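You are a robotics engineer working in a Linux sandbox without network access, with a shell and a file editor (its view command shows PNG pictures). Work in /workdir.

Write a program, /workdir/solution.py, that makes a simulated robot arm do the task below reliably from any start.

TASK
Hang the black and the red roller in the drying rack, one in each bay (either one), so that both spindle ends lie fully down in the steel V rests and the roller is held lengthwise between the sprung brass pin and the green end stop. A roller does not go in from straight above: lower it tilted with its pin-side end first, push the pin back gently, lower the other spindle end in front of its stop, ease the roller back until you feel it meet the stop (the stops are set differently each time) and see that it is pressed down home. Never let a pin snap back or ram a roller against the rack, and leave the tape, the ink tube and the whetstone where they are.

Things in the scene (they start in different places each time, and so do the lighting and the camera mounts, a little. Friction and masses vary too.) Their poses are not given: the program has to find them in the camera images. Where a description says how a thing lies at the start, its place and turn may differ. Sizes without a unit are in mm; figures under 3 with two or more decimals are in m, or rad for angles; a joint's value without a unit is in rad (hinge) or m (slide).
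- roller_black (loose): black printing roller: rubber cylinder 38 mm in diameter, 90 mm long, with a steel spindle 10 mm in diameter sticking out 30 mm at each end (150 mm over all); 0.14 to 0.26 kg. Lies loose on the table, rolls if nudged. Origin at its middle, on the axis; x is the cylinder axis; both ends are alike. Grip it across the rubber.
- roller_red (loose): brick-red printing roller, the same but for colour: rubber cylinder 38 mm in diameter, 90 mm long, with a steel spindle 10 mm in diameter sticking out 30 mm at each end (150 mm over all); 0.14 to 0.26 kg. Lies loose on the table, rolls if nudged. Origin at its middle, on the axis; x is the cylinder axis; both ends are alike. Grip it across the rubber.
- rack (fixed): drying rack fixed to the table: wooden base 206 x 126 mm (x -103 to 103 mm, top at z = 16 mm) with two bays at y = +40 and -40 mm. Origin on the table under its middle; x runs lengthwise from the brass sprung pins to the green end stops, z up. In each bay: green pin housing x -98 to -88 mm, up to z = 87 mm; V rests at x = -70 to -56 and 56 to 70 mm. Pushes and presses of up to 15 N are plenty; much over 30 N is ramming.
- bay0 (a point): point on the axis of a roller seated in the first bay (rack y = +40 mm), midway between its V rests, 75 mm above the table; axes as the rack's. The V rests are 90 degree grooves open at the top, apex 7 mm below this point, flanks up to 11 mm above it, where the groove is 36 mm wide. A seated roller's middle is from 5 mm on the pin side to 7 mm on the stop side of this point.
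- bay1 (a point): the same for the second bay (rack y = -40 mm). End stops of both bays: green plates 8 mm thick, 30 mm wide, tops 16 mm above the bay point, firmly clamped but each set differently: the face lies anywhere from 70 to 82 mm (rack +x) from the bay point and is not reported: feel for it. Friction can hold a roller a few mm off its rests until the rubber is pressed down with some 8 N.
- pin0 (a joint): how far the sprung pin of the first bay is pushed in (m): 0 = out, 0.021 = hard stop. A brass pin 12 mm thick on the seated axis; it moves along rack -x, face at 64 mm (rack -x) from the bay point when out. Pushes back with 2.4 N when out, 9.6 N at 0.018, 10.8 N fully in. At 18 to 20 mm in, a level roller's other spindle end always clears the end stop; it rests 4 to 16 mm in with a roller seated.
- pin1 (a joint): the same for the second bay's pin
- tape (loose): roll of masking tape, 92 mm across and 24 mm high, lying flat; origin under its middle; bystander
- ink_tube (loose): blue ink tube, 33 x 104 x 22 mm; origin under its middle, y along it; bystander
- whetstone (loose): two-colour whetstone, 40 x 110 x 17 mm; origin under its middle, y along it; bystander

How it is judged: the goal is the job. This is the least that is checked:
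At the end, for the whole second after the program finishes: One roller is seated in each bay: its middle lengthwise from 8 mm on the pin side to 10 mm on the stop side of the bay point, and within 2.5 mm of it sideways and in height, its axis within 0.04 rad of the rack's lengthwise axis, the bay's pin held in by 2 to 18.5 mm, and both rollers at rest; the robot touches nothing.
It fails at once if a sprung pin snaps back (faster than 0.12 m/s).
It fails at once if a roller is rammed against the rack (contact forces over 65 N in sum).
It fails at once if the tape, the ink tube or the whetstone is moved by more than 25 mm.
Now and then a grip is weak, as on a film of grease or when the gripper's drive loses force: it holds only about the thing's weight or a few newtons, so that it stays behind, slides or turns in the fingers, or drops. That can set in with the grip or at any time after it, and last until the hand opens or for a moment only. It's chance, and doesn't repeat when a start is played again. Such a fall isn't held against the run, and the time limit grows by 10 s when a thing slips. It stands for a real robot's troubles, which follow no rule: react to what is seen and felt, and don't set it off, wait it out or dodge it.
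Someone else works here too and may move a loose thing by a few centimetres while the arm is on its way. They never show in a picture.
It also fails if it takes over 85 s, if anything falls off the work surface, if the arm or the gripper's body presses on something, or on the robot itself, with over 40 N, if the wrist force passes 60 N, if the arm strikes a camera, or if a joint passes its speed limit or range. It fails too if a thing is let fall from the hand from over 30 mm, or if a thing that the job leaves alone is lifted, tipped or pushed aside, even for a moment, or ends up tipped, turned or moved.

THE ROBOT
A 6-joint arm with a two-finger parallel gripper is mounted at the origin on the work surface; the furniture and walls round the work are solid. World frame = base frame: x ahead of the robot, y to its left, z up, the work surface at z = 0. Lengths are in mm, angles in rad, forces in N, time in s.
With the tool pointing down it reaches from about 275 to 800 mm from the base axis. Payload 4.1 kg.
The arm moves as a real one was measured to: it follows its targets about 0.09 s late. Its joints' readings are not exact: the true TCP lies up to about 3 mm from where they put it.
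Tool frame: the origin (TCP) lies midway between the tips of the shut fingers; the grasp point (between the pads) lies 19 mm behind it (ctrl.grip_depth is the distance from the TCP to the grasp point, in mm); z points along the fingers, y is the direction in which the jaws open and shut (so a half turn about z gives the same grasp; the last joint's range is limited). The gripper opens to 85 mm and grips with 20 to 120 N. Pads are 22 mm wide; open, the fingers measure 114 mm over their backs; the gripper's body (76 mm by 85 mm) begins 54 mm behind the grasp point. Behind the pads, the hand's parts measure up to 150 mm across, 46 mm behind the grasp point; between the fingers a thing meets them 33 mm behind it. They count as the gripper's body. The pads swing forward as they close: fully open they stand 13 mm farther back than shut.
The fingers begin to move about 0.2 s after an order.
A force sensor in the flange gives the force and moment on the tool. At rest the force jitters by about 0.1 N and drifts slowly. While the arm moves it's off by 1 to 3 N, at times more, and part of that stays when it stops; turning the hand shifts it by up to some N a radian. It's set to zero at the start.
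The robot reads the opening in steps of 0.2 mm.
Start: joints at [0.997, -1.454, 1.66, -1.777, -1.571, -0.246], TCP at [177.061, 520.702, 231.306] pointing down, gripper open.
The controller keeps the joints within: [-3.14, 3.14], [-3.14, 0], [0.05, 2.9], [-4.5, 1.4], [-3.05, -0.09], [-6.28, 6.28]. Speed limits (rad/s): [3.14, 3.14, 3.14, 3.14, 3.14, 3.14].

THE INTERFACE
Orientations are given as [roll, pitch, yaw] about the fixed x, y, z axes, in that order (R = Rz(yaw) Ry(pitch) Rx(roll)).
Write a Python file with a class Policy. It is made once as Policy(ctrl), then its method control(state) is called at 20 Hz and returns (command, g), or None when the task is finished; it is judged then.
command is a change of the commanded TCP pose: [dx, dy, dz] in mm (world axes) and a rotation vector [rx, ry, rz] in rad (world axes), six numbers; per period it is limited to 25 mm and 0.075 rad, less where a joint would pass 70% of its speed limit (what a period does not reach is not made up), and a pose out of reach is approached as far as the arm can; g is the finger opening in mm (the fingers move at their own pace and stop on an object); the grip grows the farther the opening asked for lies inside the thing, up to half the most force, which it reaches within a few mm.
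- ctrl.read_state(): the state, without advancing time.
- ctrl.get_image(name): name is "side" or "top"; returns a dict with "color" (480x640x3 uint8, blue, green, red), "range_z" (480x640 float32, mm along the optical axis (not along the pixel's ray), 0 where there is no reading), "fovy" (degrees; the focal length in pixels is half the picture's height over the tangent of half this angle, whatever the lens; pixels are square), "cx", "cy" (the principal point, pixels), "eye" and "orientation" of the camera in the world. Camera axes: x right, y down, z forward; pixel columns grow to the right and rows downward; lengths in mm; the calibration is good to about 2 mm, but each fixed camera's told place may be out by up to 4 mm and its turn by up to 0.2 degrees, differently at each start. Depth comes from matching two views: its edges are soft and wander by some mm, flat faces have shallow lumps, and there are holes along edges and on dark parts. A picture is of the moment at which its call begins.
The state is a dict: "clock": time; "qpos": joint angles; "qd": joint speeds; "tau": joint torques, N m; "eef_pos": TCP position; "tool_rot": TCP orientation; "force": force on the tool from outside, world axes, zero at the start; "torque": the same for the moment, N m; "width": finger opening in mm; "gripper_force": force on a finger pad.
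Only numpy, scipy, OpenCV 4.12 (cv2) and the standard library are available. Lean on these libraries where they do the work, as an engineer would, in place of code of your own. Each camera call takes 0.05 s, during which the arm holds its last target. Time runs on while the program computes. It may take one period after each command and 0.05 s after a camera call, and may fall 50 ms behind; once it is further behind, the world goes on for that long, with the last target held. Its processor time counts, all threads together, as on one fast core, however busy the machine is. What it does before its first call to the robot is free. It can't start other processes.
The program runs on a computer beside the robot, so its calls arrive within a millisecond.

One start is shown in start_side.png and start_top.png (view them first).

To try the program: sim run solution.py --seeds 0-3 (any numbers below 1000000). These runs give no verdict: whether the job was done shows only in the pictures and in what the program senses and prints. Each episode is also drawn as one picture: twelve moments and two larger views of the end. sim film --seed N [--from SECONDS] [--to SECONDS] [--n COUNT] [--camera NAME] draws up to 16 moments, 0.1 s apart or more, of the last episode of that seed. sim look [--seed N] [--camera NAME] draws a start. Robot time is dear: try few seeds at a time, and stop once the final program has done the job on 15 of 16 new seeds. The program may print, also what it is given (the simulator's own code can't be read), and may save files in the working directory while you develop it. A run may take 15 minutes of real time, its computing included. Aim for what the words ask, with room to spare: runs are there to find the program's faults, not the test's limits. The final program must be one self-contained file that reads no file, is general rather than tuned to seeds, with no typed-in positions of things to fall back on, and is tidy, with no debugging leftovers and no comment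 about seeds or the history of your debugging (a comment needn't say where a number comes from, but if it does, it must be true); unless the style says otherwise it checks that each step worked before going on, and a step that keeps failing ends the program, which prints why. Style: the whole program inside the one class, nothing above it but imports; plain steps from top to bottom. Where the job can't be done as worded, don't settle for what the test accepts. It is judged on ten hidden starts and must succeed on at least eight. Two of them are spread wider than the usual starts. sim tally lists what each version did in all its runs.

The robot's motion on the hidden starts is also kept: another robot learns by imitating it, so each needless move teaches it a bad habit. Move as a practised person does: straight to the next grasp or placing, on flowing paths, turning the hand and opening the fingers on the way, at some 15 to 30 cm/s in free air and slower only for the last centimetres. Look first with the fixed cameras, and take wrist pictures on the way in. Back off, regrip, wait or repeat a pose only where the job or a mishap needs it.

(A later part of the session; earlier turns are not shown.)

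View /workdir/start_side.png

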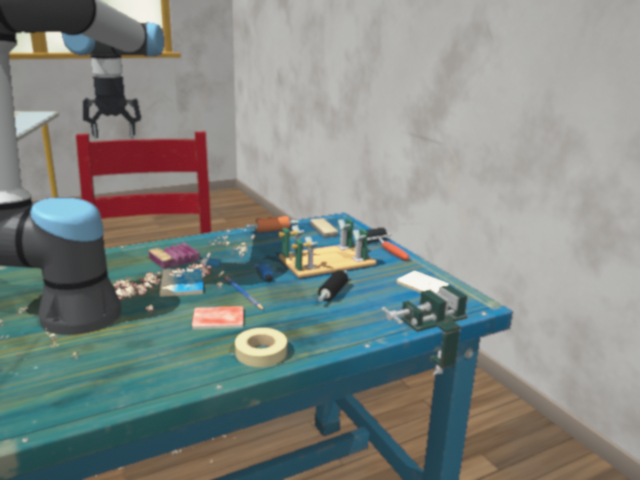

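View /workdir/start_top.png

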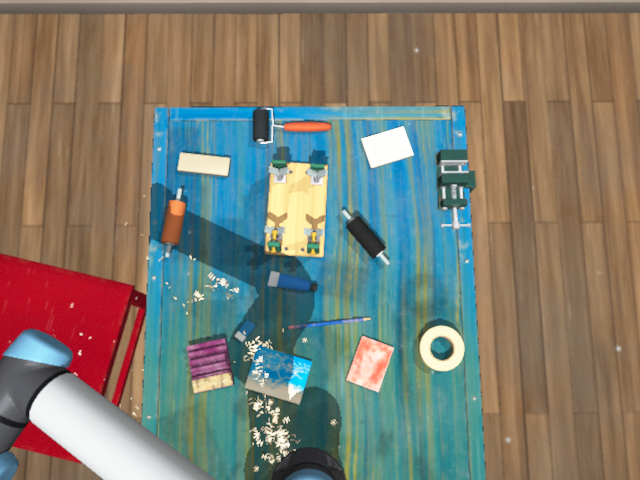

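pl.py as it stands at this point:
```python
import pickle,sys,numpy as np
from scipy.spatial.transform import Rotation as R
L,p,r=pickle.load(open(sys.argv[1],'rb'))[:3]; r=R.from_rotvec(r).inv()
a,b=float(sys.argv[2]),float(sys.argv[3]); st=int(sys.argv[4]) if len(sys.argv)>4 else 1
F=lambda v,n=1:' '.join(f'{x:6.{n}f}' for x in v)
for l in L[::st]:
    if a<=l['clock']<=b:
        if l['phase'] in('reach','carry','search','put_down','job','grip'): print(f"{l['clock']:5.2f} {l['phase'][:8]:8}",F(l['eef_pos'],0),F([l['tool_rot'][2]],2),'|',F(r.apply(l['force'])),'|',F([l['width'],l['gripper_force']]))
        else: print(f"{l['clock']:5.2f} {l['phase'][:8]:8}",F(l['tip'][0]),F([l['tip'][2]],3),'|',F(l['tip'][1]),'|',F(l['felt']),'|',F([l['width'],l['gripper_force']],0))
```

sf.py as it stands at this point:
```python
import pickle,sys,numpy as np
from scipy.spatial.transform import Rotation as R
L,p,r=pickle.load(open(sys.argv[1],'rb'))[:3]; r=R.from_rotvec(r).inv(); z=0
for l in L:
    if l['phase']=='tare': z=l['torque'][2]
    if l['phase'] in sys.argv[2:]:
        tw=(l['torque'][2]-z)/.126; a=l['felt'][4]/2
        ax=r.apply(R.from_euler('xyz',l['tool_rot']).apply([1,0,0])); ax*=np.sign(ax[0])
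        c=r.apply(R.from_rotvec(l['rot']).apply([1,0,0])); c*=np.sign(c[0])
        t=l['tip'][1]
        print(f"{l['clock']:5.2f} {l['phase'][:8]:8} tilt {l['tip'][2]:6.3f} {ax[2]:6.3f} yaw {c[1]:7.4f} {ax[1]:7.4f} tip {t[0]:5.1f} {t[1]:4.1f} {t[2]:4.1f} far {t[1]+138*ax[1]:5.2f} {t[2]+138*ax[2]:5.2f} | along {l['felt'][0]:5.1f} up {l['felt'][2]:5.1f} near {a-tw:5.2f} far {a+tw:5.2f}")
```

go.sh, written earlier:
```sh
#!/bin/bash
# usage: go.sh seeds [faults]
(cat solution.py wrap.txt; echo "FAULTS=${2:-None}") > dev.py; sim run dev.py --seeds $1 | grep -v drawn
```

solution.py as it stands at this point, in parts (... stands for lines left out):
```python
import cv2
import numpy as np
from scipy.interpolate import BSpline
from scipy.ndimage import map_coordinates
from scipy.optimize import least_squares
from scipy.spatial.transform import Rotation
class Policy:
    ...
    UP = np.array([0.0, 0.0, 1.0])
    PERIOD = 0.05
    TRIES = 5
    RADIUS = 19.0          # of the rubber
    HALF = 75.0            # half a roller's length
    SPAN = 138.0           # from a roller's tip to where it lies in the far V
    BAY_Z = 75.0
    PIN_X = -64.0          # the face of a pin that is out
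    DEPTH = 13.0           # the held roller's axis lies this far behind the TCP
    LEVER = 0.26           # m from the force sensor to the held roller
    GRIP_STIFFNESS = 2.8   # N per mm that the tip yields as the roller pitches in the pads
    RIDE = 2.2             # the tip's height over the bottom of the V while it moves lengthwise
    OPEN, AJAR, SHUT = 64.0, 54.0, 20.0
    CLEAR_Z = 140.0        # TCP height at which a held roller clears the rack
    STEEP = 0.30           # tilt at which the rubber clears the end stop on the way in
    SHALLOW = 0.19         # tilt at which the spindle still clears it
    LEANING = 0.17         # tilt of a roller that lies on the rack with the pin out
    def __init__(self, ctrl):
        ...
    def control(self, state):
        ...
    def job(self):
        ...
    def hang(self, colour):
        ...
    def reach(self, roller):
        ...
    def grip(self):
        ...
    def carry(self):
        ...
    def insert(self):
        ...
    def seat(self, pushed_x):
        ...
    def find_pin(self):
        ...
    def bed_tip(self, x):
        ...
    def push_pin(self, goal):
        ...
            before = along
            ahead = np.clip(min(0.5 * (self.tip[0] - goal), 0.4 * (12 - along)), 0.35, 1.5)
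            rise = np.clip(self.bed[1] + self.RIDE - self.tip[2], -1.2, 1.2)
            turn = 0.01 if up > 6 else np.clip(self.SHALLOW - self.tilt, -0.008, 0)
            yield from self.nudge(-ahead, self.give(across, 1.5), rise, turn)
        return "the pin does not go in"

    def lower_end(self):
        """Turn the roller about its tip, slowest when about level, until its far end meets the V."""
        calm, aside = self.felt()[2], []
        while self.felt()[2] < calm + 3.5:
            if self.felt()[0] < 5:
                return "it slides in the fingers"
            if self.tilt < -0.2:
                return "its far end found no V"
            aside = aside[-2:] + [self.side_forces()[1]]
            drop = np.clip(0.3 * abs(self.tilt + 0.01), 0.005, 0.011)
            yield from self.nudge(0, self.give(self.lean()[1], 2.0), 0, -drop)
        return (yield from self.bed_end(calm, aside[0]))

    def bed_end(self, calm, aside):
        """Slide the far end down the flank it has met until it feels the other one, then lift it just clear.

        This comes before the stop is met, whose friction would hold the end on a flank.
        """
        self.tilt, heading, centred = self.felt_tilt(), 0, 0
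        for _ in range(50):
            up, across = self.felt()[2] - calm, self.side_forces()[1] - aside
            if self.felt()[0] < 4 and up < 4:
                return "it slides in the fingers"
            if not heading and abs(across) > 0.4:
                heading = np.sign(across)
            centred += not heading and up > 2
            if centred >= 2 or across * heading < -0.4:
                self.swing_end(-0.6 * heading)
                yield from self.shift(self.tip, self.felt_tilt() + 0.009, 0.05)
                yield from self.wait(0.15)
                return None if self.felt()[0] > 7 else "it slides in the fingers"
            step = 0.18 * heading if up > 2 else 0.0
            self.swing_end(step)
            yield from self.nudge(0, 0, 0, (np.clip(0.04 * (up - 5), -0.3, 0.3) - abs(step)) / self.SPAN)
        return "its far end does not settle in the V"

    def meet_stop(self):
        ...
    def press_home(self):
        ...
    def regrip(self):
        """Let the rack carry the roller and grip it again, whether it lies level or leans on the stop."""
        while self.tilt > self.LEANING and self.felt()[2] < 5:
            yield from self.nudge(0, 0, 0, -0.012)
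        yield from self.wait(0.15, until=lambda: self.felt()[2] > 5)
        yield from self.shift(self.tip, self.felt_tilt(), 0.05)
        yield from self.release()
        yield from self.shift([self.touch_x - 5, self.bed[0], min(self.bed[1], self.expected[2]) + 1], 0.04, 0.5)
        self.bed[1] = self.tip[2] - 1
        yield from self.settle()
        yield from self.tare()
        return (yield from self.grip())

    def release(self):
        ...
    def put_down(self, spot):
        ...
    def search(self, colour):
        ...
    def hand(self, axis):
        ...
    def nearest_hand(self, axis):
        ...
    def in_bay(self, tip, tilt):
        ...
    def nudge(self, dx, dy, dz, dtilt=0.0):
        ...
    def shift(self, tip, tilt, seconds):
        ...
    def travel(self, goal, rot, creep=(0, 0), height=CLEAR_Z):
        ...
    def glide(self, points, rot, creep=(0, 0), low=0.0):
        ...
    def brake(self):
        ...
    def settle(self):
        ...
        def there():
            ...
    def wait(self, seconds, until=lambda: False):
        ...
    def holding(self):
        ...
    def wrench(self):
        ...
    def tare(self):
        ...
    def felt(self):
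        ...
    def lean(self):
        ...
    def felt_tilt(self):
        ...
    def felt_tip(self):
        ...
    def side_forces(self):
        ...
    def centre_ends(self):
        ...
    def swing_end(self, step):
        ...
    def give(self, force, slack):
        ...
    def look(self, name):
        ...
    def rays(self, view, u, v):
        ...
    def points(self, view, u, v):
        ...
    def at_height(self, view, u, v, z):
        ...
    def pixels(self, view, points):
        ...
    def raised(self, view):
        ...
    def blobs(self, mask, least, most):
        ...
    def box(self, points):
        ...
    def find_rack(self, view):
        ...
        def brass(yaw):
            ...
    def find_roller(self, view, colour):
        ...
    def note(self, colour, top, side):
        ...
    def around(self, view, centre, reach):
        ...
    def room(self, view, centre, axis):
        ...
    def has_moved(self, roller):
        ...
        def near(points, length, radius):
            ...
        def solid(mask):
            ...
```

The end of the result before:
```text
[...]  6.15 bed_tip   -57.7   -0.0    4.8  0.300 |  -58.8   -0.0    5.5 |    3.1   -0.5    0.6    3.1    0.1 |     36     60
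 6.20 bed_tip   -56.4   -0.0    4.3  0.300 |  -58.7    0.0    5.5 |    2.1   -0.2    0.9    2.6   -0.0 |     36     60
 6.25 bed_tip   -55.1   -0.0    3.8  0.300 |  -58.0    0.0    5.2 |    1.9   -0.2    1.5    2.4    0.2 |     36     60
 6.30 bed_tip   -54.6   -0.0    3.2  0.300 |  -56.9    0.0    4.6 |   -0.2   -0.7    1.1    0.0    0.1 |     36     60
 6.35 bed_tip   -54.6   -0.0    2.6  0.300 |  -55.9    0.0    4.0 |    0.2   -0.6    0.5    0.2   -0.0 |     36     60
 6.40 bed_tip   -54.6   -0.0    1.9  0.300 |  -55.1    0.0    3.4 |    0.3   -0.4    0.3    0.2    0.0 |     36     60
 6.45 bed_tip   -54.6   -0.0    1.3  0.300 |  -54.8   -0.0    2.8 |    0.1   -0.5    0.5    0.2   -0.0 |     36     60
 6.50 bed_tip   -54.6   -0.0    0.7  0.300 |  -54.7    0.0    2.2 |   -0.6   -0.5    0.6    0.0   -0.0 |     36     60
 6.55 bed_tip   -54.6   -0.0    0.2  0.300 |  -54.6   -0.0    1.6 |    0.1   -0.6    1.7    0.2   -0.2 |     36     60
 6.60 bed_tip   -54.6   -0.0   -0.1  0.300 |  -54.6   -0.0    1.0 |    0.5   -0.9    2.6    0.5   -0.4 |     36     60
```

```bash
cd /workdir && python3 pl.py logs/L582_-15.pkl 3.3 5.3 | cut -c1-125; python3 pl.py logs/L582_-15.pkl 6.8 12.8 | cut -c1-125;  python3 sf.py logs/L582_-15.pkl bed_end | head -20; sim film --seed 114 --from 3.3 --to 9 --n 12 --camera side
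```

```text
 3.30 grip        550    239      6   0.25 |   -0.9   -0.8   -0.1 |   50.8    0.0
 3.35 grip        550    239      6   0.25 |   -1.0   -0.9   -0.4 |   43.4    0.0
 3.40 carry       550    239      6   0.25 |   -8.8   -1.3   17.2 |   36.4   59.0
 3.45 carry       550    239      6   0.25 |   -0.0   -0.3   -1.3 |   36.2   59.8
 3.50 carry       550    239      7   0.25 |   -0.7   -0.3   -2.2 |   36.2   59.9
 3.55 carry       549    239      9   0.25 |   -0.9   -0.8   -2.3 |   36.2   59.9
 3.60 carry       549    239     14   0.25 |   -1.5   -0.9   -2.7 |   36.2   59.9
 3.65 carry       549    239     20   0.25 |   -1.7   -0.4   -3.7 |   36.2   59.9
 3.70 carry       549    239     28   0.25 |   -2.2   -0.9   -3.7 |   36.2   59.9
 3.75 carry       549    239     38   0.25 |   -1.0   -0.7   -3.7 |   36.2   59.9
 3.80 carry       549    239     51   0.25 |   -1.6   -1.5   -2.6 |   36.2   59.9
 3.85 carry       550    239     64   0.25 |   -1.1   -0.3   -1.4 |   36.2   59.9
 3.90 carry       550    239     76   0.25 |   -2.1   -0.3   -0.8 |   36.2   59.9
 3.95 carry       550    239     87   0.25 |   -2.0   -1.1   -1.3 |   36.2   59.9
 4.00 carry       550    239     97   0.25 |   -0.9   -0.9   -1.4 |   36.2   59.9
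 4.05 carry       550    239    105   0.25 |   -1.5    0.1   -2.1 |   36.2   59.9
 4.10 carry       550    238    112   0.25 |   -1.2    0.9   -1.6 |   36.2   59.9
 4.15 carry       551    236    118   0.25 |   -1.1    0.4   -1.4 |   36.2   59.9
 4.20 carry       552    231    123   0.24 |   -0.7    0.9   -1.5 |   36.2   59.9
 4.25 carry       554    223    128   0.24 |   -0.3    0.6   -2.2 |   36.2   59.9
 4.30 carry       556    213    132   0.23 |   -1.9    0.4   -0.9 |   36.2   59.9
 4.35 carry       559    201    135   0.22 |   -1.2   -0.1   -2.2 |   36.2   59.9
 4.40 carry       563    188    137   0.21 |   -1.5   -0.6   -1.8 |   36.2   59.9
 4.45 carry       566    174    138   0.20 |   -0.8   -0.7   -1.3 |   36.2   59.9
 4.50 carry       569    161    139   0.19 |   -0.6   -0.1   -1.8 |   36.2   59.9
 4.55 carry       572    147    140   0.18 |   -1.4   -0.8   -1.5 |   36.2   59.9
 4.60 carry       576    133    140   0.16 |   -1.7   -0.9   -1.0 |   36.2   59.9
 4.65 carry       579    120    140   0.15 |   -1.5   -1.4   -1.8 |   36.2   59.9
 4.70 carry       582    106    139   0.14 |   -2.4   -0.9   -0.2 |   36.2   59.9
 4.75 carry       585     93    138   0.13 |   -2.2   -1.0   -0.8 |   36.2   59.9
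 4.80 carry       589     79    136   0.12 |   -1.1   -1.3   -0.6 |   36.2   59.9
 4.85 carry       592     67    133   0.11 |   -1.7   -2.0   -0.8 |   36.2   59.9
 4.90 carry       594     56    130   0.10 |   -0.9   -2.9   -1.2 |   36.2   59.9
 4.95 carry       596     46    126   0.10 |   -1.4   -2.4   -1.8 |   36.2   59.9
 5.00 carry       598     39    121   0.09 |   -1.6   -2.3   -1.6 |   36.2   59.9
 5.05 carry       600     33    116   0.09 |   -2.1   -2.7   -1.3 |   36.2   59.9
 5.10 carry       600     30    111   0.09 |   -2.5   -2.5   -1.7 |   36.2   59.9
 5.15 carry       601     28    107   0.09 |   -2.0   -2.5   -2.3 |   36.2   59.9
 5.20 carry       601     27    104   0.09 |   -1.9   -1.9   -2.3 |   36.2   59.9
 5.25 settle    -53.0    0.0   15.0  0.300 |  -53.2    0.1   17.0 |    0.0    0.0    0.0    0.0    0.0 |     36     60
 5.30 tare      -53.0    0.0   15.0  0.300 |  -53.2    0.0   15.5 |    0.0    0.0    0.0    0.0    0.0 |     36     60
 6.80 bed_tip   -60.3    0.0   -2.5  0.300 |  -60.4    0.1   -1.0 |   -0.0   -0.3    0.2    0.4    0.3 |     37     45
 6.85 bed_tip   -60.3    0.1   -3.2  0.300 |  -60.4    0.1   -1.6 |   -0.3   -0.5    0.2    0.4    0.3 |     37     45
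 6.90 bed_tip   -60.3    0.1   -3.8  0.300 |  -60.4    0.1   -2.3 |   -0.0   -0.2    0.6    0.3    0.3 |     37     44
 6.95 bed_tip   -60.3    0.1   -4.4  0.300 |  -60.4    0.1   -2.9 |    0.0   -1.0    0.3    0.3    0.3 |     37     44
 7.00 bed_tip   -60.3    0.1   -5.1  0.300 |  -60.4    0.1   -3.5 |    0.1   -1.0    0.2    0.3    0.3 |     37     44
 7.05 regrip    -60.3    0.1   -5.1  0.288 |  -60.4    0.1   -4.2 |    0.4   -0.7   -0.1    0.3    0.3 |     37     44
 7.10 regrip    -60.3    0.1   -5.1  0.276 |  -60.4    0.1   -4.8 |   -0.4   -0.8    0.4    0.0    0.2 |     37     44
 7.15 regrip    -60.3    0.1   -5.1  0.264 |  -60.5    0.2   -5.2 |    0.1   -0.6    0.5    0.0    0.3 |     37     43
 7.20 regrip    -60.3    0.1   -5.1  0.282 |  -60.4    0.1   -5.1 |   -1.1    0.6    5.0   -0.3    1.1 |     37     44
 7.25 release   -60.3    0.1   -5.1  0.282 |  -60.1    0.1   -5.0 |   -0.6    0.9    3.9   -0.4    1.6 |     37     44
 7.30 release   -60.3    0.1   -5.1  0.282 |  -60.1    0.1   -5.1 |    0.9    0.5    1.0    0.7    0.8 |     37     44
 7.35 release   -60.3    0.1   -5.1  0.282 |  -60.2    0.2   -5.1 |    1.0    0.2    0.3    0.5    0.4 |     37     44
 7.40 release   -60.3    0.1   -5.1  0.282 |  -60.4    0.2   -5.2 |    0.9    0.1    0.2    0.5    0.4 |     37     44
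 7.45 release   -60.3    0.1   -5.1  0.282 |  -60.4    0.1   -5.2 |    1.1   -0.1   -0.1    0.5    0.4 |     37     44
 7.50 release   -60.3    0.1   -5.1  0.282 |  -60.3    0.1   -5.1 |    0.2   -0.6    1.2    0.5    0.0 |     42      0
 7.55 regrip    -61.0    0.1   -4.5  0.258 |  -60.3    0.1   -5.1 |    0.5   -0.3    1.3    0.6   -0.0 |     50      0
 7.60 regrip    -61.8    0.1   -3.9  0.233 |  -60.5    0.2   -5.1 |   -0.1   -0.4    1.5    0.3    0.1 |     54      0
 7.65 regrip    -62.5    0.1   -3.3  0.209 |  -61.0    0.1   -4.9 |   -0.4   -0.5    1.0    0.5    0.0 |     54      0
 7.70 regrip    -63.3    0.1   -2.7  0.185 |  -61.6    0.1   -4.4 |   -0.2   -1.0    1.5    0.8    0.1 |     54      0
 7.75 regrip    -64.0    0.0   -2.0  0.161 |  -62.2    0.1   -3.7 |    0.5   -0.2    1.7    0.9   -0.0 |     54      0
 7.80 regrip    -64.8    0.0   -1.4  0.137 |  -62.8    0.0   -3.0 |    1.0   -0.6    1.3    1.0    0.0 |     54      0
 7.85 regrip    -65.5    0.0   -0.8  0.113 |  -63.6    0.0   -2.4 |    1.0   -1.1    0.9    1.2    0.1 |     54      0
 7.90 regrip    -66.3    0.0   -0.2  0.088 |  -64.3    0.0   -1.8 |    0.7   -1.1    1.0    1.4   -0.0 |     54      0
 7.95 regrip    -67.0    0.0    0.4  0.064 |  -65.1    0.0   -1.2 |    0.7   -0.6    0.9    1.6    0.0 |     54      0
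 8.00 regrip    -67.8    0.0    1.0  0.040 |  -65.8   -0.0   -0.6 |    0.4   -0.7    1.0    1.7   -0.0 |     54      0
 8.05 settle    -67.8    0.0    1.0  0.040 |  -66.5   -0.0    0.0 |    0.8   -1.0    1.5    1.8   -0.0 |     54      0
 8.10 settle    -67.8    0.0    1.0  0.040 |  -67.2   -0.0    0.6 |    2.4   -0.4    1.3    2.1   -0.0 |     54      0
 8.15 settle    -67.8    0.0    1.0  0.040 |  -67.4   -0.1    0.9 |    1.0   -0.7    0.9    2.2    0.0 |     54      0
 8.20 tare      -67.8    0.0    1.0  0.040 |  -67.5   -0.0    0.9 |    0.8   -0.4    1.3    2.0    0.0 |     54      0
 8.25 tare      -67.8    0.0    1.0  0.040 |  -67.7   -0.0    0.9 |    0.7   -0.4    1.0    2.0   -0.1 |     54      0
 8.30 tare      -67.8    0.0    1.0  0.040 |  -67.7    0.0    1.0 |    1.0   -0.1    0.9    2.1   -0.0 |     54      0
 8.35 grip        587     25     66   0.09 |   -1.6   -1.1   -0.6 |   54.1    0.0
 8.40 grip        586     25     66   0.09 |   -1.6   -0.7   -0.4 |   54.1    0.0
 8.45 grip        586     25     66   0.09 |   -1.4   -0.9   -0.5 |   54.1    0.0
 8.50 grip        586     25     66   0.09 |   -1.6   -0.7   -0.6 |   54.1    0.0
 8.55 grip        586     25     66   0.09 |   -1.4   -1.0   -0.5 |   54.1    0.0
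 8.60 grip        586     25     66   0.09 |   -1.4   -0.8   -0.4 |   48.1    0.0
 8.65 grip        586     25     66   0.09 |   -2.2    4.1    1.9 |   40.8    4.1
 8.70 push_pin  -69.3    0.4    2.2  0.050 |  -67.7    1.1    1.1 |   -2.7   11.5    7.8   -2.3   11.2 |     37     59
 8.75 push_pin  -70.8    0.8    2.2  0.050 |  -67.7    1.1    1.2 |    3.4   10.2    1.3    2.8    9.8 |     37     60
 8.80 push_pin  -72.3    0.9    2.2  0.050 |  -68.4    0.8    1.7 |    5.0    3.0   -0.8    4.5    2.9 |     37     60
 8.85 push_pin  -73.8    0.9    2.2  0.050 |  -69.7    0.9    2.1 |    4.5    1.1   -1.9    4.4    1.4 |     37     60
 8.90 push_pin  -75.3    0.9    2.2  0.050 |  -71.2    1.0    2.2 |    5.3    0.4   -2.1    4.9    0.7 |     37     60
 8.95 push_pin  -76.8    0.9    2.2  0.050 |  -72.6    1.0    2.3 |    5.8    0.1   -2.1    5.4    0.6 |     37     60
 9.00 push_pin  -78.3    0.9    2.2  0.050 |  -74.0    1.0    2.3 |    6.4    0.5   -2.9    6.0    0.6 |     37     60
 9.05 push_pin  -79.8    0.9    2.2  0.050 |  -75.5    1.0    2.3 |    6.9   -0.0   -2.7    6.6    0.7 |     37     60
 9.10 push_pin  -81.3    0.9    2.2  0.050 |  -77.0    0.9    2.3 |    6.8    0.0   -2.4    6.3    0.4 |     37     60
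 9.15 push_pin  -82.8    0.9    2.2  0.050 |  -78.5    0.9    2.3 |    6.6    0.7   -2.6    6.8    0.4 |     37     60
 9.20 push_pin  -84.3    0.9    2.2  0.050 |  -79.9    0.9    2.3 |    7.1    0.4   -3.1    7.3    0.4 |     37     60
 9.25 push_pin  -85.8    0.9    2.2  0.050 |  -81.4    0.9    2.3 |    7.7    0.5   -2.8    7.9    0.4 |     37     60
 9.30 push_pin  -87.3    0.9    2.2  0.050 |  -82.8    0.9    2.3 |    8.2    1.1   -2.3    8.4    0.4 |     37     60
 9.35 push_pin  -88.1    0.9    2.2  0.050 |  -84.3    0.9    2.4 |   10.0    1.3   -2.2    8.9    0.5 |     37     60
 9.40 push_pin  -88.9    0.9    2.2  0.050 |  -85.7    0.9    2.4 |   10.1    0.7   -2.7    9.4    0.5 |     37     60
 9.45 push_pin  -89.7    0.9    2.2  0.050 |  -86.8    0.9    2.4 |    9.9    0.5   -2.3    9.9    0.5 |     37     60
 9.50 push_pin  -90.4    0.9    2.2  0.050 |  -87.6    0.9    2.5 |   10.2    0.5   -2.7   10.3    0.5 |     37     60
 9.55 push_pin  -91.0    0.9    2.2  0.050 |  -88.4    0.9    2.4 |   10.5    0.8   -3.5   10.8    0.5 |     37     60
 9.60 push_pin  -91.4    0.9    2.2  0.050 |  -89.1    0.9    2.5 |   10.9    0.4   -3.2   10.9    0.5 |     37     60
 9.65 push_pin  -91.8    0.9    2.2  0.050 |  -89.7    0.9    2.5 |   13.2    0.2   -3.4   13.3    0.6 |     37     60
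 9.70 push_pin  -91.1    0.9    2.2  0.050 |  -89.9    0.9    2.6 |   17.3    0.8   -3.1   17.3    0.9 |     37     60
 9.75 push_pin  -90.4    0.9    2.2  0.050 |  -90.0    0.9    2.7 |   18.4    0.9   -3.3   18.5    1.0 |     37     60
 9.80 push_pin  -89.6    0.9    2.2  0.050 |  -89.9    1.0    2.7 |   14.9    1.1   -3.6   14.9    1.0 |     37     60
 9.85 push_pin  -88.9    0.9    2.2  0.050 |  -89.6    1.0    2.6 |   11.0    1.0   -3.1   11.0    0.9 |     37     60
 9.90 lower_en  -88.9    0.9    2.2  0.039 |  -89.2    1.0    2.5 |   10.5    1.2   -2.5   10.5    1.0 |     37     60
 9.95 lower_en  -88.9    0.9    2.2  0.028 |  -88.6    1.0    2.5 |    9.9    0.7   -2.2   10.2    0.7 |     37     60
10.00 lower_en  -88.9    0.9    2.2  0.017 |  -88.3    1.0    2.5 |    9.7    1.6   -2.3   10.3    0.8 |     37     60
10.05 lower_en  -88.9    0.9    2.2  0.009 |  -88.2    1.0    2.5 |   10.1    1.3   -2.1   10.2    0.8 |     37     60
10.10 lower_en  -88.9    0.9    2.2  0.003 |  -88.1    1.0    2.4 |    9.9    1.2   -1.4   10.3    1.0 |     37     60
10.15 lower_en  -88.9    0.9    2.2 -0.002 |  -88.1    1.0    2.5 |    9.4    0.5   -2.0   10.3    1.0 |     37     60
10.20 lower_en  -88.9    0.9    2.2 -0.007 |  -88.0    0.9    2.4 |    9.8    0.5   -1.5   10.2    1.2 |     37     60
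10.25 lower_en  -88.9    0.9    2.2 -0.012 |  -88.0    1.0    2.4 |    9.9    0.6   -2.1   10.3    1.1 |     37     60
10.30 lower_en  -88.9    0.9    2.2 -0.017 |  -88.1    0.9    2.4 |   10.3    0.6   -1.9   10.3    1.1 |     37     60
10.35 lower_en  -88.9    0.9    2.2 -0.022 |  -88.1    1.0    2.4 |    9.6    0.8   -2.3   10.4    1.1 |     37     60
10.40 lower_en  -88.9    0.9    2.2 -0.027 |  -88.1    1.0    2.4 |    9.3    0.7   -2.3   10.4    1.1 |     37     60
10.45 lower_en  -88.9    0.9    2.2 -0.032 |  -88.1    1.0    2.4 |    9.4    0.2   -2.1   10.4    1.2 |     37     60
10.50 lower_en  -88.9    0.9    2.2 -0.038 |  -88.1    1.0    2.4 |    9.0    0.4   -1.5   10.3    1.2 |     37     60
10.55 lower_en  -88.9    0.9    2.2 -0.047 |  -88.1    1.0    2.4 |    8.8    0.5   -1.4   10.4    1.1 |     37     60
10.60 lower_en  -88.9    0.9    2.2 -0.058 |  -88.1    1.0    2.4 |    8.8    0.4   -1.4   10.5    1.2 |     37     60
10.65 lower_en  -88.9    0.9    2.2 -0.069 |  -88.1    1.0    2.5 |    8.3    0.4   -1.2   10.6    1.2 |     37     60
10.70 lower_en  -88.9    0.9    2.2 -0.080 |  -88.1    1.0    2.5 |    8.9    0.6   -0.5   10.3    1.3 |     37     60
10.75 lower_en  -88.9    0.9    2.2 -0.091 |  -88.1    1.0    2.4 |    8.5    0.8   -0.6   10.5    1.3 |     37     60
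10.80 lower_en  -88.9    0.9    2.2 -0.102 |  -88.1    1.0    2.4 |    9.5    0.9   -0.5   10.4    1.4 |     37     60
10.85 lower_en  -88.9    0.9    2.2 -0.113 |  -88.0    1.0    2.4 |    9.8    1.8    0.1   10.3    1.5 |     37     60
10.90 bed_end   -88.9    0.9    2.2 -0.093 |  -88.0    1.0    2.5 |   10.4    2.3    1.4   10.1    1.8 |     37     60
10.95 bed_end   -88.9    0.9    2.2 -0.092 |  -87.9    1.0    2.6 |    9.3    2.7    2.2    8.2    2.6 |     37     61
11.00 bed_end   -88.9    0.9    2.2 -0.092 |  -87.9    1.0    2.4 |    9.0    2.0    1.5    8.8    1.9 |     37     60
11.05 bed_end   -88.9    0.9    2.2 -0.092 |  -88.0    1.0    2.4 |   10.5    1.2    0.5   10.3    1.5 |     37     60
11.10 bed_end   -88.9    0.9    2.2 -0.092 |  -88.0    1.0    2.5 |   10.8    0.9    0.0   10.9    1.5 |     37     60
11.15 meet_sto  -88.3    1.0    2.2 -0.092 |  -88.0    1.0    2.5 |   11.1    0.8   -0.2   10.8    1.6 |     37     60
11.20 meet_sto  -87.7    1.1    2.2 -0.092 |  -87.9    1.0    2.5 |   10.3    0.9   -0.2    9.9    1.5 |     37     60
11.25 meet_sto  -87.2    1.1    2.2 -0.092 |  -87.8    1.1    2.4 |    7.9    0.7    0.2    7.7    1.2 |     37     60
11.30 meet_sto  -87.0    1.1    2.2 -0.092 |  -87.4    1.1    2.4 |    7.5    1.3    0.8    7.4    1.1 |     37     60
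11.35 meet_sto  -86.7    1.2    2.2 -0.092 |  -86.9    1.1    2.4 |    7.3    1.1    0.9    6.9    1.0 |     37     60
11.40 meet_sto  -86.5    1.2    2.2 -0.092 |  -86.5    1.1    2.4 |    7.1    0.6    0.7    6.6    0.9 |     37     60
11.45 meet_sto  -86.2    1.2    2.2 -0.092 |  -86.3    1.2    2.4 |    7.0    0.6    0.8    6.4    0.8 |     37     60
11.50 meet_sto  -85.6    1.2    2.2 -0.092 |  -86.0    1.1    2.4 |    6.5    0.1    0.5    6.3    0.6 |     37     60
11.55 meet_sto  -85.0    1.2    2.2 -0.092 |  -85.8    1.2    2.4 |    6.3    0.2    0.6    6.1    0.6 |     37     60
11.60 meet_sto  -84.4    1.2    2.2 -0.092 |  -85.4    1.2    2.4 |    6.3    0.4    0.7    5.7    0.7 |     37     60
11.65 meet_sto  -83.8    1.2    2.2 -0.092 |  -84.9    1.2    2.4 |    5.5    0.1    0.8    5.4    0.8 |     37     60
11.70 meet_sto  -83.2    1.2    2.2 -0.092 |  -84.3    1.2    2.4 |    5.0   -0.2    1.1    4.9    0.8 |     37     60
11.75 meet_sto  -82.6    1.2    2.2 -0.092 |  -83.7    1.2    2.4 |    4.2    0.1    1.0    4.5    0.9 |     37     60
11.80 meet_sto  -82.0    1.2    2.2 -0.092 |  -83.2    1.2    2.4 |    4.2   -0.2    1.0    3.9    0.9 |     37     60
11.85 meet_sto  -81.4    1.2    2.2 -0.092 |  -82.6    1.2    2.3 |    3.3   -0.4    1.5    3.6    1.0 |     37     60
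11.90 meet_sto  -80.8    1.2    2.2 -0.092 |  -82.1    1.2    2.3 |    3.2   -0.2    1.6    3.2    1.0 |     37     60
11.95 meet_sto  -80.2    1.2    2.2 -0.092 |  -81.5    1.2    2.3 |    2.7   -0.0    1.4    2.7    1.0 |     37     60
12.00 press_ho  -81.3    1.2    1.9 -0.092 |  -81.0    1.2    2.3 |   -1.8    0.0    3.8   -1.7    1.2 |     37     61
12.05 press_ho  -81.3    1.3    1.8 -0.092 |  -80.8    1.2    2.4 |   -6.1    0.6    7.9   -6.5    1.3 |     37     61
12.10 press_ho  -81.4    1.3    1.5 -0.092 |  -80.9    1.2    2.3 |   -1.1    0.1    6.7   -1.6    1.0 |     37     61
12.15 press_ho  -81.4    1.3    1.4 -0.092 |  -81.0    1.2    2.2 |   -0.1    0.0    7.6   -0.5    0.6 |     37     61
12.20 press_ho  -81.4    1.3    1.2 -0.092 |  -81.0    1.2    2.1 |   -0.8    0.2   10.0   -1.5    0.8 |     37     61
12.25 press_ho  -81.4    1.3    1.2 -0.092 |  -81.0    1.2    2.1 |   -1.7    0.7   12.3   -2.8    1.1 |     37     61
12.30 press_ho  -81.4    1.3    1.1 -0.092 |  -81.0    1.2    2.0 |   -2.5    0.7   14.2   -3.7    1.2 |     37     61
12.35 press_ho  -81.5    1.3    1.1 -0.092 |  -81.0    1.2    2.0 |   -2.7    0.9   15.0   -4.1    1.2 |     37     62
12.40 press_ho  -81.5    1.3    1.1 -0.092 |  -81.0    1.2    2.0 |   -2.9    1.1   15.2   -4.1    1.2 |     37     62
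12.45 press_ho  -81.5    1.3    1.1 -0.092 |  -81.0    1.2    2.0 |   -2.3    0.8   15.0   -3.5    1.1 |     37     62
12.50 release   -81.5    1.3    1.1 -0.092 |  -81.0    1.2    1.9 |   -2.3    0.6   15.0   -3.4    1.1 |     37     62
12.55 release   -81.5    1.3    1.1 -0.092 |  -81.0    1.2    1.9 |   -2.1    0.6   14.7   -3.1    1.0 |     37     62
12.60 release   -81.5    1.3    1.1 -0.092 |  -81.0    1.2    1.9 |   -1.9    0.7   14.6   -3.1    1.0 |     37     62
12.65 release   -81.5    1.3    1.1 -0.092 |  -81.0    1.2    1.9 |   -1.9    0.7   14.7   -3.1    1.0 |     37     62
12.70 release   -81.5    1.3    1.1 -0.092 |  -81.0    1.2    1.9 |   -2.0    0.6   15.0   -3.2    0.9 |     37     62
12.75 release   -81.5    1.3    1.1 -0.092 |  -81.3    1.3    1.5 |   -0.4   -0.6    0.4    0.7    0.2 |     42      0
12.80 reach       571     25     56   0.09 |   -1.3   -0.9   -0.3 |   49.6    0.0
10.90 bed_end  tilt -0.093 -0.092 yaw -0.0000  0.0000 tip -88.0  1.0  2.5 far  1.00 -10.30 | along  10.4 up   1.4 near  2.05 far -0.21
10.95 bed_end  tilt -0.092 -0.101 yaw -0.0000  0.0000 tip -87.9  1.0  2.6 far  0.99 -11.33 | along   9.3 up   2.2 near  2.75 far -0.17
11.00 bed_end  tilt -0.092 -0.096 yaw -0.0000  0.0000 tip -87.9  1.0  2.4 far  0.98 -10.92 | along   9.0 up   1.5 near  1.89 far  0.02
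11.05 bed_end  tilt -0.092 -0.091 yaw -0.0000  0.0001 tip -88.0  1.0  2.4 far  1.01 -10.18 | along  10.5 up   0.5 near  1.32 far  0.21
11.10 bed_end  tilt -0.092 -0.090 yaw -0.0000  0.0001 tip -88.0  1.0  2.5 far  0.98 -9.86 | along  10.8 up   0.0 near  1.25 far  0.25
22.90 bed_end  tilt -0.028 -0.028 yaw -0.0012 -0.0023 tip -76.2  1.5  2.7 far  1.16 -1.16 | along   6.8 up   5.8 near  1.63 far  1.19
22.95 bed_end  tilt -0.028 -0.032 yaw  0.0001 -0.0020 tip -76.1  1.5  2.9 far  1.20 -1.52 | along   4.7 up   8.0 near  1.98 far  1.71
23.00 bed_end  tilt -0.030 -0.029 yaw  0.0014 -0.0014 tip -76.1  1.4  2.8 far  1.24 -1.24 | along   8.5 up   0.4 near  1.27 far  0.21
23.05 bed_end  tilt -0.031 -0.027 yaw  0.0014 -0.0003 tip -76.1  1.5  2.6 far  1.42 -1.08 | along  11.3 up  -2.7 near  0.61 far  0.07
23.10 bed_end  tilt -0.033 -0.027 yaw  0.0014  0.0008 tip -76.2  1.5  2.6 far  1.60 -1.11 | along  11.7 up  -2.5 near  0.82 far  0.01
23.15 bed_end  tilt -0.035 -0.028 yaw  0.0027  0.0013 tip -76.2  1.5  2.6 far  1.64 -1.27 | along   9.8 up   0.0 near  1.40 far -0.21
23.20 bed_end  tilt -0.036 -0.029 yaw  0.0040  0.0016 tip -76.1  1.5  2.7 far  1.68 -1.39 | along   9.1 up   1.8 near  1.69 far -0.12
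23.25 bed_end  tilt -0.022 -0.031 yaw -0.0004  0.0023 tip -76.1  1.4  2.8 far  1.71 -1.51 | along   8.0 up   3.7 near  2.09 far -0.63
23.30 bed_end  tilt -0.022 -0.031 yaw -0.0004  0.0027 tip -76.1  1.3  2.8 far  1.68 -1.45 | along   7.8 up   1.9 near  2.48 far -1.00
23.35 bed_end  tilt -0.022 -0.026 yaw -0.0004  0.0013 tip -76.2  1.4  2.6 far  1.60 -0.98 | along  10.4 up  -4.0 near  0.75 far -0.19
23.40 bed_end  tilt -0.022 -0.022 yaw -0.0004  0.0004 tip -76.2  1.4  2.5 far  1.49 -0.49 | along  11.1 up  -4.3 near  0.49 far -0.14
picture: /workdir/pics/part_2_114.png
```

```bash
cd /workdir && python3 - <<'E'
s=open('solution.py').read()
a=s.index("    def lower_end(self):"); b=s.index("    def bed_end(self")
s=s[:a]+'''    def lower_end(self):
        """Turn the roller about its tip, slowest when about level, until its far end meets the V.

        That is felt as a sudden rise of the force; the tip's rubbing and the sensor's drift are slow.
        """
        recent = []
        while self.tilt > -0.22:
            along, _, up = self.felt()
            recent = recent[-4:] + [(up, self.side_forces()[1])]
            calm, aside = np.mean(recent[:2], axis=0)
            if up > calm + 3.5:
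                return (yield from self.bed_end(calm, aside))
            if along < 5:
                return "it slides in the fingers"
            drop = np.clip(0.3 * abs(self.tilt + 0.01), 0.005, 0.011)
            yield from self.nudge(0, self.give(self.lean()[1], 2.0), 0, -drop)
        return "its far end found no V"

'''+s[b:]
open('solution.py','w').write(s)
E
./go.sh 114 "{None:dict(ph='find_pin',k=12,g=37.9)}" 2; ./go.sh 3 "{None:dict(ph='push_pin',k=3,g=37.9)}" 2; ./go.sh 4 "{None:dict(ph='lower_end',k=15,g=37.9)}" 2;  ./go.sh 5 "{None:dict(ph='meet_stop',k=2,g=37.9)}" 2
```

```text
seed 114: ran (49.05 s)
  peaks (forces smoothed over 0.04 s; joint_speed as a share of its limit): {'wrist_N': 25.42, 'joint_speed': 0.34}
  printed:
      side 8 0 175 64.0 [550. 239.  19.]
      inject {'ph': 'find_pin', 'k': 12, 'g': 37.9, 'on': True, 'done': True, 't': 0} 6.05
    Gripping afresh: its end does not settle in the V.
      t=12.9 press None touch -62.8 bed [ 0. -0.] tip [-81.6   1.2   2.1] tilt -0.102 felt [-2.6  1.4 15. ] pin 18.8 yaw -0.0033 stop [[-81.9, 2.5], [-81.5, -4.0]]
      side 0 0 429 64.0 [ 452. -187.   19.]
      t=25.6 press None touch -56.5 bed [1.3 0.1] tip [-66.6   1.6   1.7] tilt -0.020 felt [-2.4  2.3 14.5] pin 10.1 yaw -0.0014 stop [[-66.6, -1.1], [-66.4, -6.6]]
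    Both rollers hang in the rack.
       touch far [[1.36, 5.18], [0.93, 20.48], [1.49, 0.07], [1.32, 4.79]] 
            near [[1.13, 5.21], [0.74, 21.83], [1.39, -0.12], [1.16, 4.28]]
       touch far [[2.54, 5.19], [1.72, 21.35], [2.32, 0.14], [2.18, 4.07]] 
            near [[1.59, 6.35], [1.18, 21.96], [1.84, -0.56], [1.61, 5.31]]
    log 582_-15 yaw 0.09
1 run
seed 3: ran (52.35 s)
  peaks (forces smoothed over 0.04 s; joint_speed as a share of its limit): {'wrist_N': 24.85, 'joint_speed': 0.54}; upsets: ['roller_black was moved 25 mm at 4.5 s']
  printed:
      side 13 0 146 64.0 [457. 163.  19.]
      inject {'ph': 'push_pin', 'k': 3, 'g': 37.9, 'on': True, 'done': True, 't': 0} 7.35
    Gripping afresh: it slides in the fingers.
      t=14.6 press None touch -61.9 bed [0. 0.] tip [-81.1   0.    2.1] tilt -0.108 felt [-2.6  0.6 14.5] pin 19.2 yaw 0.0025 stop [[-81.1, -1.4], [-80.9, -7.2]]
      side 245 120 323 64.0 [ 475. -157.   19.]
    The black roller: it has been moved.
      side 19 0 348 64.0 [ 463. -136.   19.]
      t=28.4 press None touch -60.9 bed [-0.3  0.7] tip [-73.2  -0.3   2.1] tilt 0.016 felt [-2.4  0.2 14.7] pin 12.3 yaw 0.0022 stop [[-73.7, 4.2], [-73.1, -2.1]]
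    Both rollers hang in the rack.
       touch far [[1.67, 6.53], [1.21, 21.0], [1.82, -0.37], [1.63, 4.0]] 
            near [[1.18, 6.74], [0.84, 22.0], [1.5, -0.08], [1.2, 5.73]]
       touch far [[1.62, 5.57], [0.97, 21.11], [1.55, -0.3], [1.39, 4.6]] 
            near [[1.11, 5.61], [0.67, 21.9], [1.4, 0.22], [1.14, 4.42]]
    log 592_9 yaw 0.03
1 run
seed 4: ran (50.9 s)
  peaks (forces smoothed over 0.04 s; joint_speed as a share of its limit): {'wrist_N': 25.39, 'joint_speed': 0.56}
  printed:
      side 2 0 150 64.0 [522. 134.  19.]
      inject {'ph': 'lower_end', 'k': 15, 'g': 37.9, 'on': True, 'done': True, 't': 0} 9.05
    Gripping afresh: it slides in the fingers.
      t=15.0 press None touch -61.8 bed [ 1.1 -0.2] tip [-66.9   1.1   1.7] tilt 0.018 felt [-2.5 -0.7 14.6] pin 5.1 yaw 0.0099 stop [[-67.1, 3.9], [-66.8, -5.8]]
      side 2 0 481 64.0 [ 435. -301.   19.]
      t=27.1 press None touch -63.9 bed [ 0.7 -1.8] tip [-74.6   0.7  -0.1] tilt 0.002 felt [-2.4  1.4 14.8] pin 10.7 yaw 0.0106 stop [[-74.7, 4.1], [-74.4, -7.3]]
    Both rollers hang in the rack.
       touch far [[1.33, 6.92], [0.8, 21.57], [1.36, -0.59], [1.18, 4.68]] 
            near [[0.97, 7.34], [0.65, 22.38], [1.22, -0.65], [1.07, 3.83]]
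       touch far [[1.25, 6.55], [0.8, 21.66], [1.42, 0.17], [1.23, 4.34]] 
            near [[1.03, 7.84], [0.73, 21.89], [1.31, 0.08], [1.08, 5.21]]
    log 580_-8 yaw -0.19
1 run
seed 5: ran (69.4 s)
  peaks (forces smoothed over 0.04 s; joint_speed as a share of its limit): {'wrist_N': 25.04, 'joint_speed': 0.31}
  printed:
      side 7 0 171 64.0 [426. 196.  19.]
      inject {'ph': 'meet_stop', 'k': 2, 'g': 37.9, 'on': True, 'done': True, 't': 0} 10.55
      t=13.8 press it gives way under the press touch -61.9 bed [1.3 0.3] tip [-73.9   0.9  -5.6] tilt -0.023 felt [ 1.  -0.4  6.8] pin 12.1 yaw -0.0014 stop [[-74.4, 0.4], [-74.1, -3.2]]
    Gripping afresh: it gives way under the press.
    Gripping afresh: it met no stop.
      t=23.4 press None touch -61.9 bed [1.3 0. ] tip [-66.9   0.8   1.5] tilt 0.029 felt [-3.  -0.5 14.6] pin 5.1 yaw 0.0016 stop [[-66.9, 1.0], [-66.8, -7.2]]
      side 11 0 528 64.0 [ 476. -199.   19.]
    Gripping afresh: its end does not settle in the V.
      t=36.0 press None touch -62.9 bed [0. 0.] tip [-81.8   0.4   1.8] tilt -0.122 felt [-2.6  1.3 15.2] pin 18.8 yaw 0.0013 stop [[-82.1, 4.7], [-81.7, -2.3]]
    Both rollers hang in the rack.
       touch far [[1.32, 5.5], [0.78, 22.78], [1.51, 0.38], [1.19, 5.12]] 
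            near [[0.94, 7.76], [0.65, 21.6], [1.2, 0.28], [1.01, 4.65]]
       touch far [[1.17, 6.59], [0.78, 21.13], [1.31, 0.28], [1.15, 4.23]] 
            near [[1.01, 7.33], [0.66, 21.35], [1.22, -0.01], [1.02, 4.6]]
       touch far [[1.1, 5.57], [0.77, 21.02], [1.39, -0.15], [1.14, 4.26]] 
            near [[0.95, 7.45], [0.64, 21.91], [1.19, -0.37], [0.97, 5.47]]
    log 548_1 yaw -0.1
1 run
```

```bash
cd /workdir && python3 sf.py logs/L582_-15.pkl lower_end bed_end press_home| sed -n 18,55p
```

```text
11.15 lower_en tilt -0.091 -0.060 yaw -0.0000  0.0000 tip -88.6  0.9  2.4 far  0.88 -5.87 | along  10.6 up  -0.2 near  2.08 far -0.44
11.20 lower_en tilt -0.102 -0.071 yaw -0.0000 -0.0000 tip -88.5  0.9  2.5 far  0.87 -7.31 | along  10.6 up  -0.6 near  2.27 far -0.60
11.25 lower_en tilt -0.113 -0.082 yaw -0.0000  0.0000 tip -88.5  0.9  2.5 far  0.90 -8.82 | along  10.4 up   0.7 near  2.40 far -0.51
11.30 lower_en tilt -0.124 -0.092 yaw -0.0000  0.0000 tip -88.5  0.9  2.5 far  0.91 -10.26 | along  10.3 up   2.6 near  2.74 far -0.47
11.35 bed_end  tilt -0.103 -0.103 yaw -0.0000 -0.0000 tip -88.4  0.9  2.6 far  0.92 -11.67 | along   9.8 up   4.6 near  3.10 far -0.47
11.40 bed_end  tilt -0.102 -0.111 yaw -0.0000  0.0001 tip -88.3  0.9  2.7 far  0.94 -12.63 | along   7.1 up   9.6 near  4.21 far -0.13
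11.45 bed_end  tilt -0.102 -0.107 yaw -0.0000  0.0001 tip -88.4  0.9  2.5 far  0.96 -12.19 | along   9.3 up   3.3 near  2.92 far -0.28
11.50 bed_end  tilt -0.102 -0.102 yaw -0.0000  0.0001 tip -88.4  0.9  2.6 far  0.95 -11.45 | along  10.5 up   1.8 near  2.38 far -0.12
11.55 bed_end  tilt -0.102 -0.100 yaw -0.0000  0.0001 tip -88.4  0.9  2.6 far  0.96 -11.17 | along  11.4 up   1.2 near  2.17 far  0.03
12.45 press_ho tilt -0.102 -0.102 yaw -0.0030 -0.0026 tip -81.5  1.3  2.4 far  0.90 -11.63 | along  -4.0 up   6.5 near  0.90 far  0.15
12.50 press_ho tilt -0.102 -0.103 yaw -0.0032 -0.0027 tip -81.4  1.3  2.4 far  0.88 -11.75 | along  -8.0 up   9.6 near  0.82 far  0.37
12.55 press_ho tilt -0.102 -0.102 yaw -0.0032 -0.0029 tip -81.5  1.2  2.4 far  0.81 -11.70 | along  -2.4 up   7.0 near  0.29 far  0.42
12.60 press_ho tilt -0.102 -0.101 yaw -0.0031 -0.0030 tip -81.5  1.2  2.3 far  0.79 -11.67 | along  -0.3 up   7.0 near -0.02 far  0.49
12.65 press_ho tilt -0.102 -0.101 yaw -0.0031 -0.0031 tip -81.5  1.2  2.2 far  0.78 -11.69 | along  -0.8 up   9.5 near  0.35 far  0.36
12.70 press_ho tilt -0.102 -0.101 yaw -0.0031 -0.0031 tip -81.5  1.2  2.2 far  0.76 -11.73 | along  -2.0 up  12.5 near  0.58 far  0.28
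12.75 press_ho tilt -0.102 -0.100 yaw -0.0033 -0.0031 tip -81.5  1.2  2.1 far  0.78 -11.75 | along  -2.9 up  14.0 near  0.84 far  0.29
12.80 press_ho tilt -0.102 -0.100 yaw -0.0034 -0.0031 tip -81.5  1.2  2.1 far  0.76 -11.74 | along  -3.0 up  14.8 near  0.69 far  0.45
12.85 press_ho tilt -0.102 -0.100 yaw -0.0034 -0.0032 tip -81.5  1.2  2.1 far  0.74 -11.74 | along  -3.0 up  15.1 near  0.71 far  0.42
12.90 press_ho tilt -0.102 -0.100 yaw -0.0033 -0.0033 tip -81.5  1.2  2.1 far  0.75 -11.74 | along  -2.9 up  15.2 near  0.42 far  0.70
21.95 lower_en tilt  0.179  0.191 yaw -0.0033 -0.0030 tip -75.5  1.4  2.4 far  0.95 28.79 | along  10.6 up  -3.0 near -0.17 far -0.24
22.00 lower_en tilt  0.168  0.190 yaw -0.0033 -0.0029 tip -75.9  1.4  2.5 far  1.03 28.67 | along   9.9 up  -2.9 near -0.18 far -0.19
22.05 lower_en tilt  0.157  0.184 yaw -0.0033 -0.0030 tip -76.2  1.4  2.5 far  1.01 27.81 | along  11.0 up  -3.1 near  0.09 far -0.05
22.10 lower_en tilt  0.146  0.175 yaw -0.0033 -0.0031 tip -76.2  1.4  2.5 far  0.98 26.57 | along  10.9 up  -3.2 near  0.03 far  0.12
22.15 lower_en tilt  0.135  0.164 yaw -0.0033 -0.0031 tip -76.2  1.4  2.5 far  0.98 25.12 | along  10.0 up  -3.8 near  0.22 far -0.01
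22.20 lower_en tilt  0.124  0.154 yaw -0.0033 -0.0031 tip -76.2  1.4  2.4 far  0.99 23.62 | along  10.4 up  -3.7 near  0.25 far -0.14
22.25 lower_en tilt  0.113  0.143 yaw -0.0033 -0.0031 tip -76.2  1.4  2.4 far  0.99 22.11 | along  10.6 up  -3.6 near  0.22 far -0.10
22.30 lower_en tilt  0.102  0.132 yaw -0.0033 -0.0031 tip -76.2  1.4  2.4 far  0.99 20.54 | along  10.9 up  -3.9 near  0.14 far -0.04
22.35 lower_en tilt  0.091  0.121 yaw -0.0033 -0.0031 tip -76.2  1.4  2.3 far  1.00 19.01 | along  11.0 up  -4.3 near  0.31 far -0.17
22.40 lower_en tilt  0.080  0.110 yaw -0.0033 -0.0030 tip -76.2  1.4  2.3 far  1.01 17.51 | along  10.7 up  -4.1 near  0.16 far  0.05
22.45 lower_en tilt  0.069  0.099 yaw -0.0033 -0.0030 tip -76.2  1.4  2.3 far  1.03 16.01 | along  10.9 up  -3.9 near  0.41 far -0.32
22.50 lower_en tilt  0.058  0.088 yaw -0.0033 -0.0031 tip -76.2  1.4  2.3 far  1.00 14.48 | along  10.1 up  -4.5 near  0.21 far -0.05
22.55 lower_en tilt  0.047  0.077 yaw -0.0033 -0.0031 tip -76.2  1.4  2.3 far  0.99 12.95 | along  10.0 up  -4.8 near  0.34 far -0.21
22.60 lower_en tilt  0.036  0.066 yaw -0.0033 -0.0031 tip -76.2  1.4  2.3 far  1.02 11.40 | along  10.0 up  -4.9 near  0.21 far -0.06
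22.65 lower_en tilt  0.025  0.055 yaw -0.0033 -0.0031 tip -76.2  1.4  2.3 far  1.02  9.87 | along  10.7 up  -4.6 near  0.36 far -0.19
22.70 lower_en tilt  0.014  0.044 yaw -0.0033 -0.0031 tip -76.2  1.4  2.3 far  1.02  8.35 | along  10.7 up  -4.3 near  0.42 far -0.30
22.75 lower_en tilt  0.007  0.033 yaw -0.0033 -0.0031 tip -76.2  1.5  2.3 far  1.02  6.84 | along  10.5 up  -4.2 near  0.46 far -0.33
22.80 lower_en tilt  0.002  0.023 yaw -0.0033 -0.0031 tip -76.1  1.4  2.3 far  1.01  5.45 | along  10.5 up  -5.3 near  0.43 far -0.25
22.85 lower_en tilt -0.003  0.014 yaw -0.0033 -0.0031 tip -76.1  1.4  2.3 far  1.01  4.22 | along  11.4 up  -5.2 near  0.43 far -0.17
```

```bash
cd /workdir && sed -i 's/        self.bed\[1\] = self.tip\[2\] - 1$/        self.bed[1] = self.tip[2]/' solution.py && grep -n "self.bed\[1\] = " solution.py; ./go.sh 114 "{None:dict(ph='find_pin',k=12,g=37.9)}" 2; ./go.sh 4 "{None:dict(ph='lower_end',k=15,g=37.9)}" 2
```

```text
350:        self.bed[1] = self.tip[2]
seed 114: ran (51.8 s)
  peaks (forces smoothed over 0.04 s; joint_speed as a share of its limit): {'wrist_N': 24.73, 'joint_speed': 0.34}
  printed:
      side 8 0 175 64.0 [550. 239.  19.]
      inject {'ph': 'find_pin', 'k': 12, 'g': 37.9, 'on': True, 'done': True, 't': 0} 6.05
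    Gripping afresh: its end does not settle in the V.
    Gripping afresh: it slides in the fingers.
      t=15.9 press None touch -62.8 bed [0. 1.] tip [-80.8   1.1   2.9] tilt -0.122 felt [-2.4  0.8 15.2] pin 18.0 yaw 0.0038 stop [[-81.2, 4.2], [-80.8, -2.5]]
      side 0 0 430 64.0 [ 452. -187.   19.]
      t=28.1 press None touch -56.4 bed [1.3 0.3] tip [-66.6   1.5   1.8] tilt -0.019 felt [-3.   1.4 14.5] pin 10.1 yaw 0.0034 stop [[-66.7, 5.8], [-66.5, -4.1]]
    Both rollers hang in the rack.
       touch far [[1.47, 5.97], [0.88, 21.73], [1.53, 0.16], [1.36, 4.36]] 
            near [[1.13, 6.21], [0.78, 21.17], [1.4, -0.33], [1.16, 4.52]]
       touch far [[1.63, 6.57], [1.13, 21.67], [1.72, -0.49], [1.53, 4.41]] 
            near [[1.37, 7.55], [0.99, 21.36], [1.72, 0.48], [1.43, 4.88]]
    log 582_-15 yaw 0.09
1 run
seed 4: ran (50.85 s)
  peaks (forces smoothed over 0.04 s; joint_speed as a share of its limit): {'wrist_N': 24.76, 'joint_speed': 0.56}
  printed:
      side 2 0 150 64.0 [522. 134.  19.]
      inject {'ph': 'lower_end', 'k': 15, 'g': 37.9, 'on': True, 'done': True, 't': 0} 9.05
    Gripping afresh: it slides in the fingers.
      t=15.2 press None touch -61.8 bed [1.1 0.8] tip [-66.9   1.1   2.5] tilt 0.006 felt [-2.6 -0.9 14.8] pin 5.1 yaw 0.0098 stop [[-67.1, 5.3], [-66.8, -4.5]]
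      side 0 0 481 64.0 [ 435. -301.   19.]
      t=27.2 press None touch -63.9 bed [ 0.7 -1.4] tip [-74.6   0.7   0.2] tilt -0.001 felt [-2.3  0.2 14.4] pin 10.6 yaw 0.0099 stop [[-74.6, 0.3], [-74.4, -6.2]]
    Both rollers hang in the rack.
       touch far [[1.4, 5.74], [0.87, 20.97], [1.44, -0.66], [1.28, 4.29]] 
            near [[1.02, 7.72], [0.72, 21.06], [1.25, -0.54], [1.07, 4.15]]
       touch far [[1.26, 6.67], [0.79, 21.77], [1.41, 0.2], [1.28, 3.78]] 
            near [[1.03, 7.83], [0.74, 21.89], [1.32, -0.02], [1.11, 5.22]]
    log 580_-8 yaw -0.19
1 run
```

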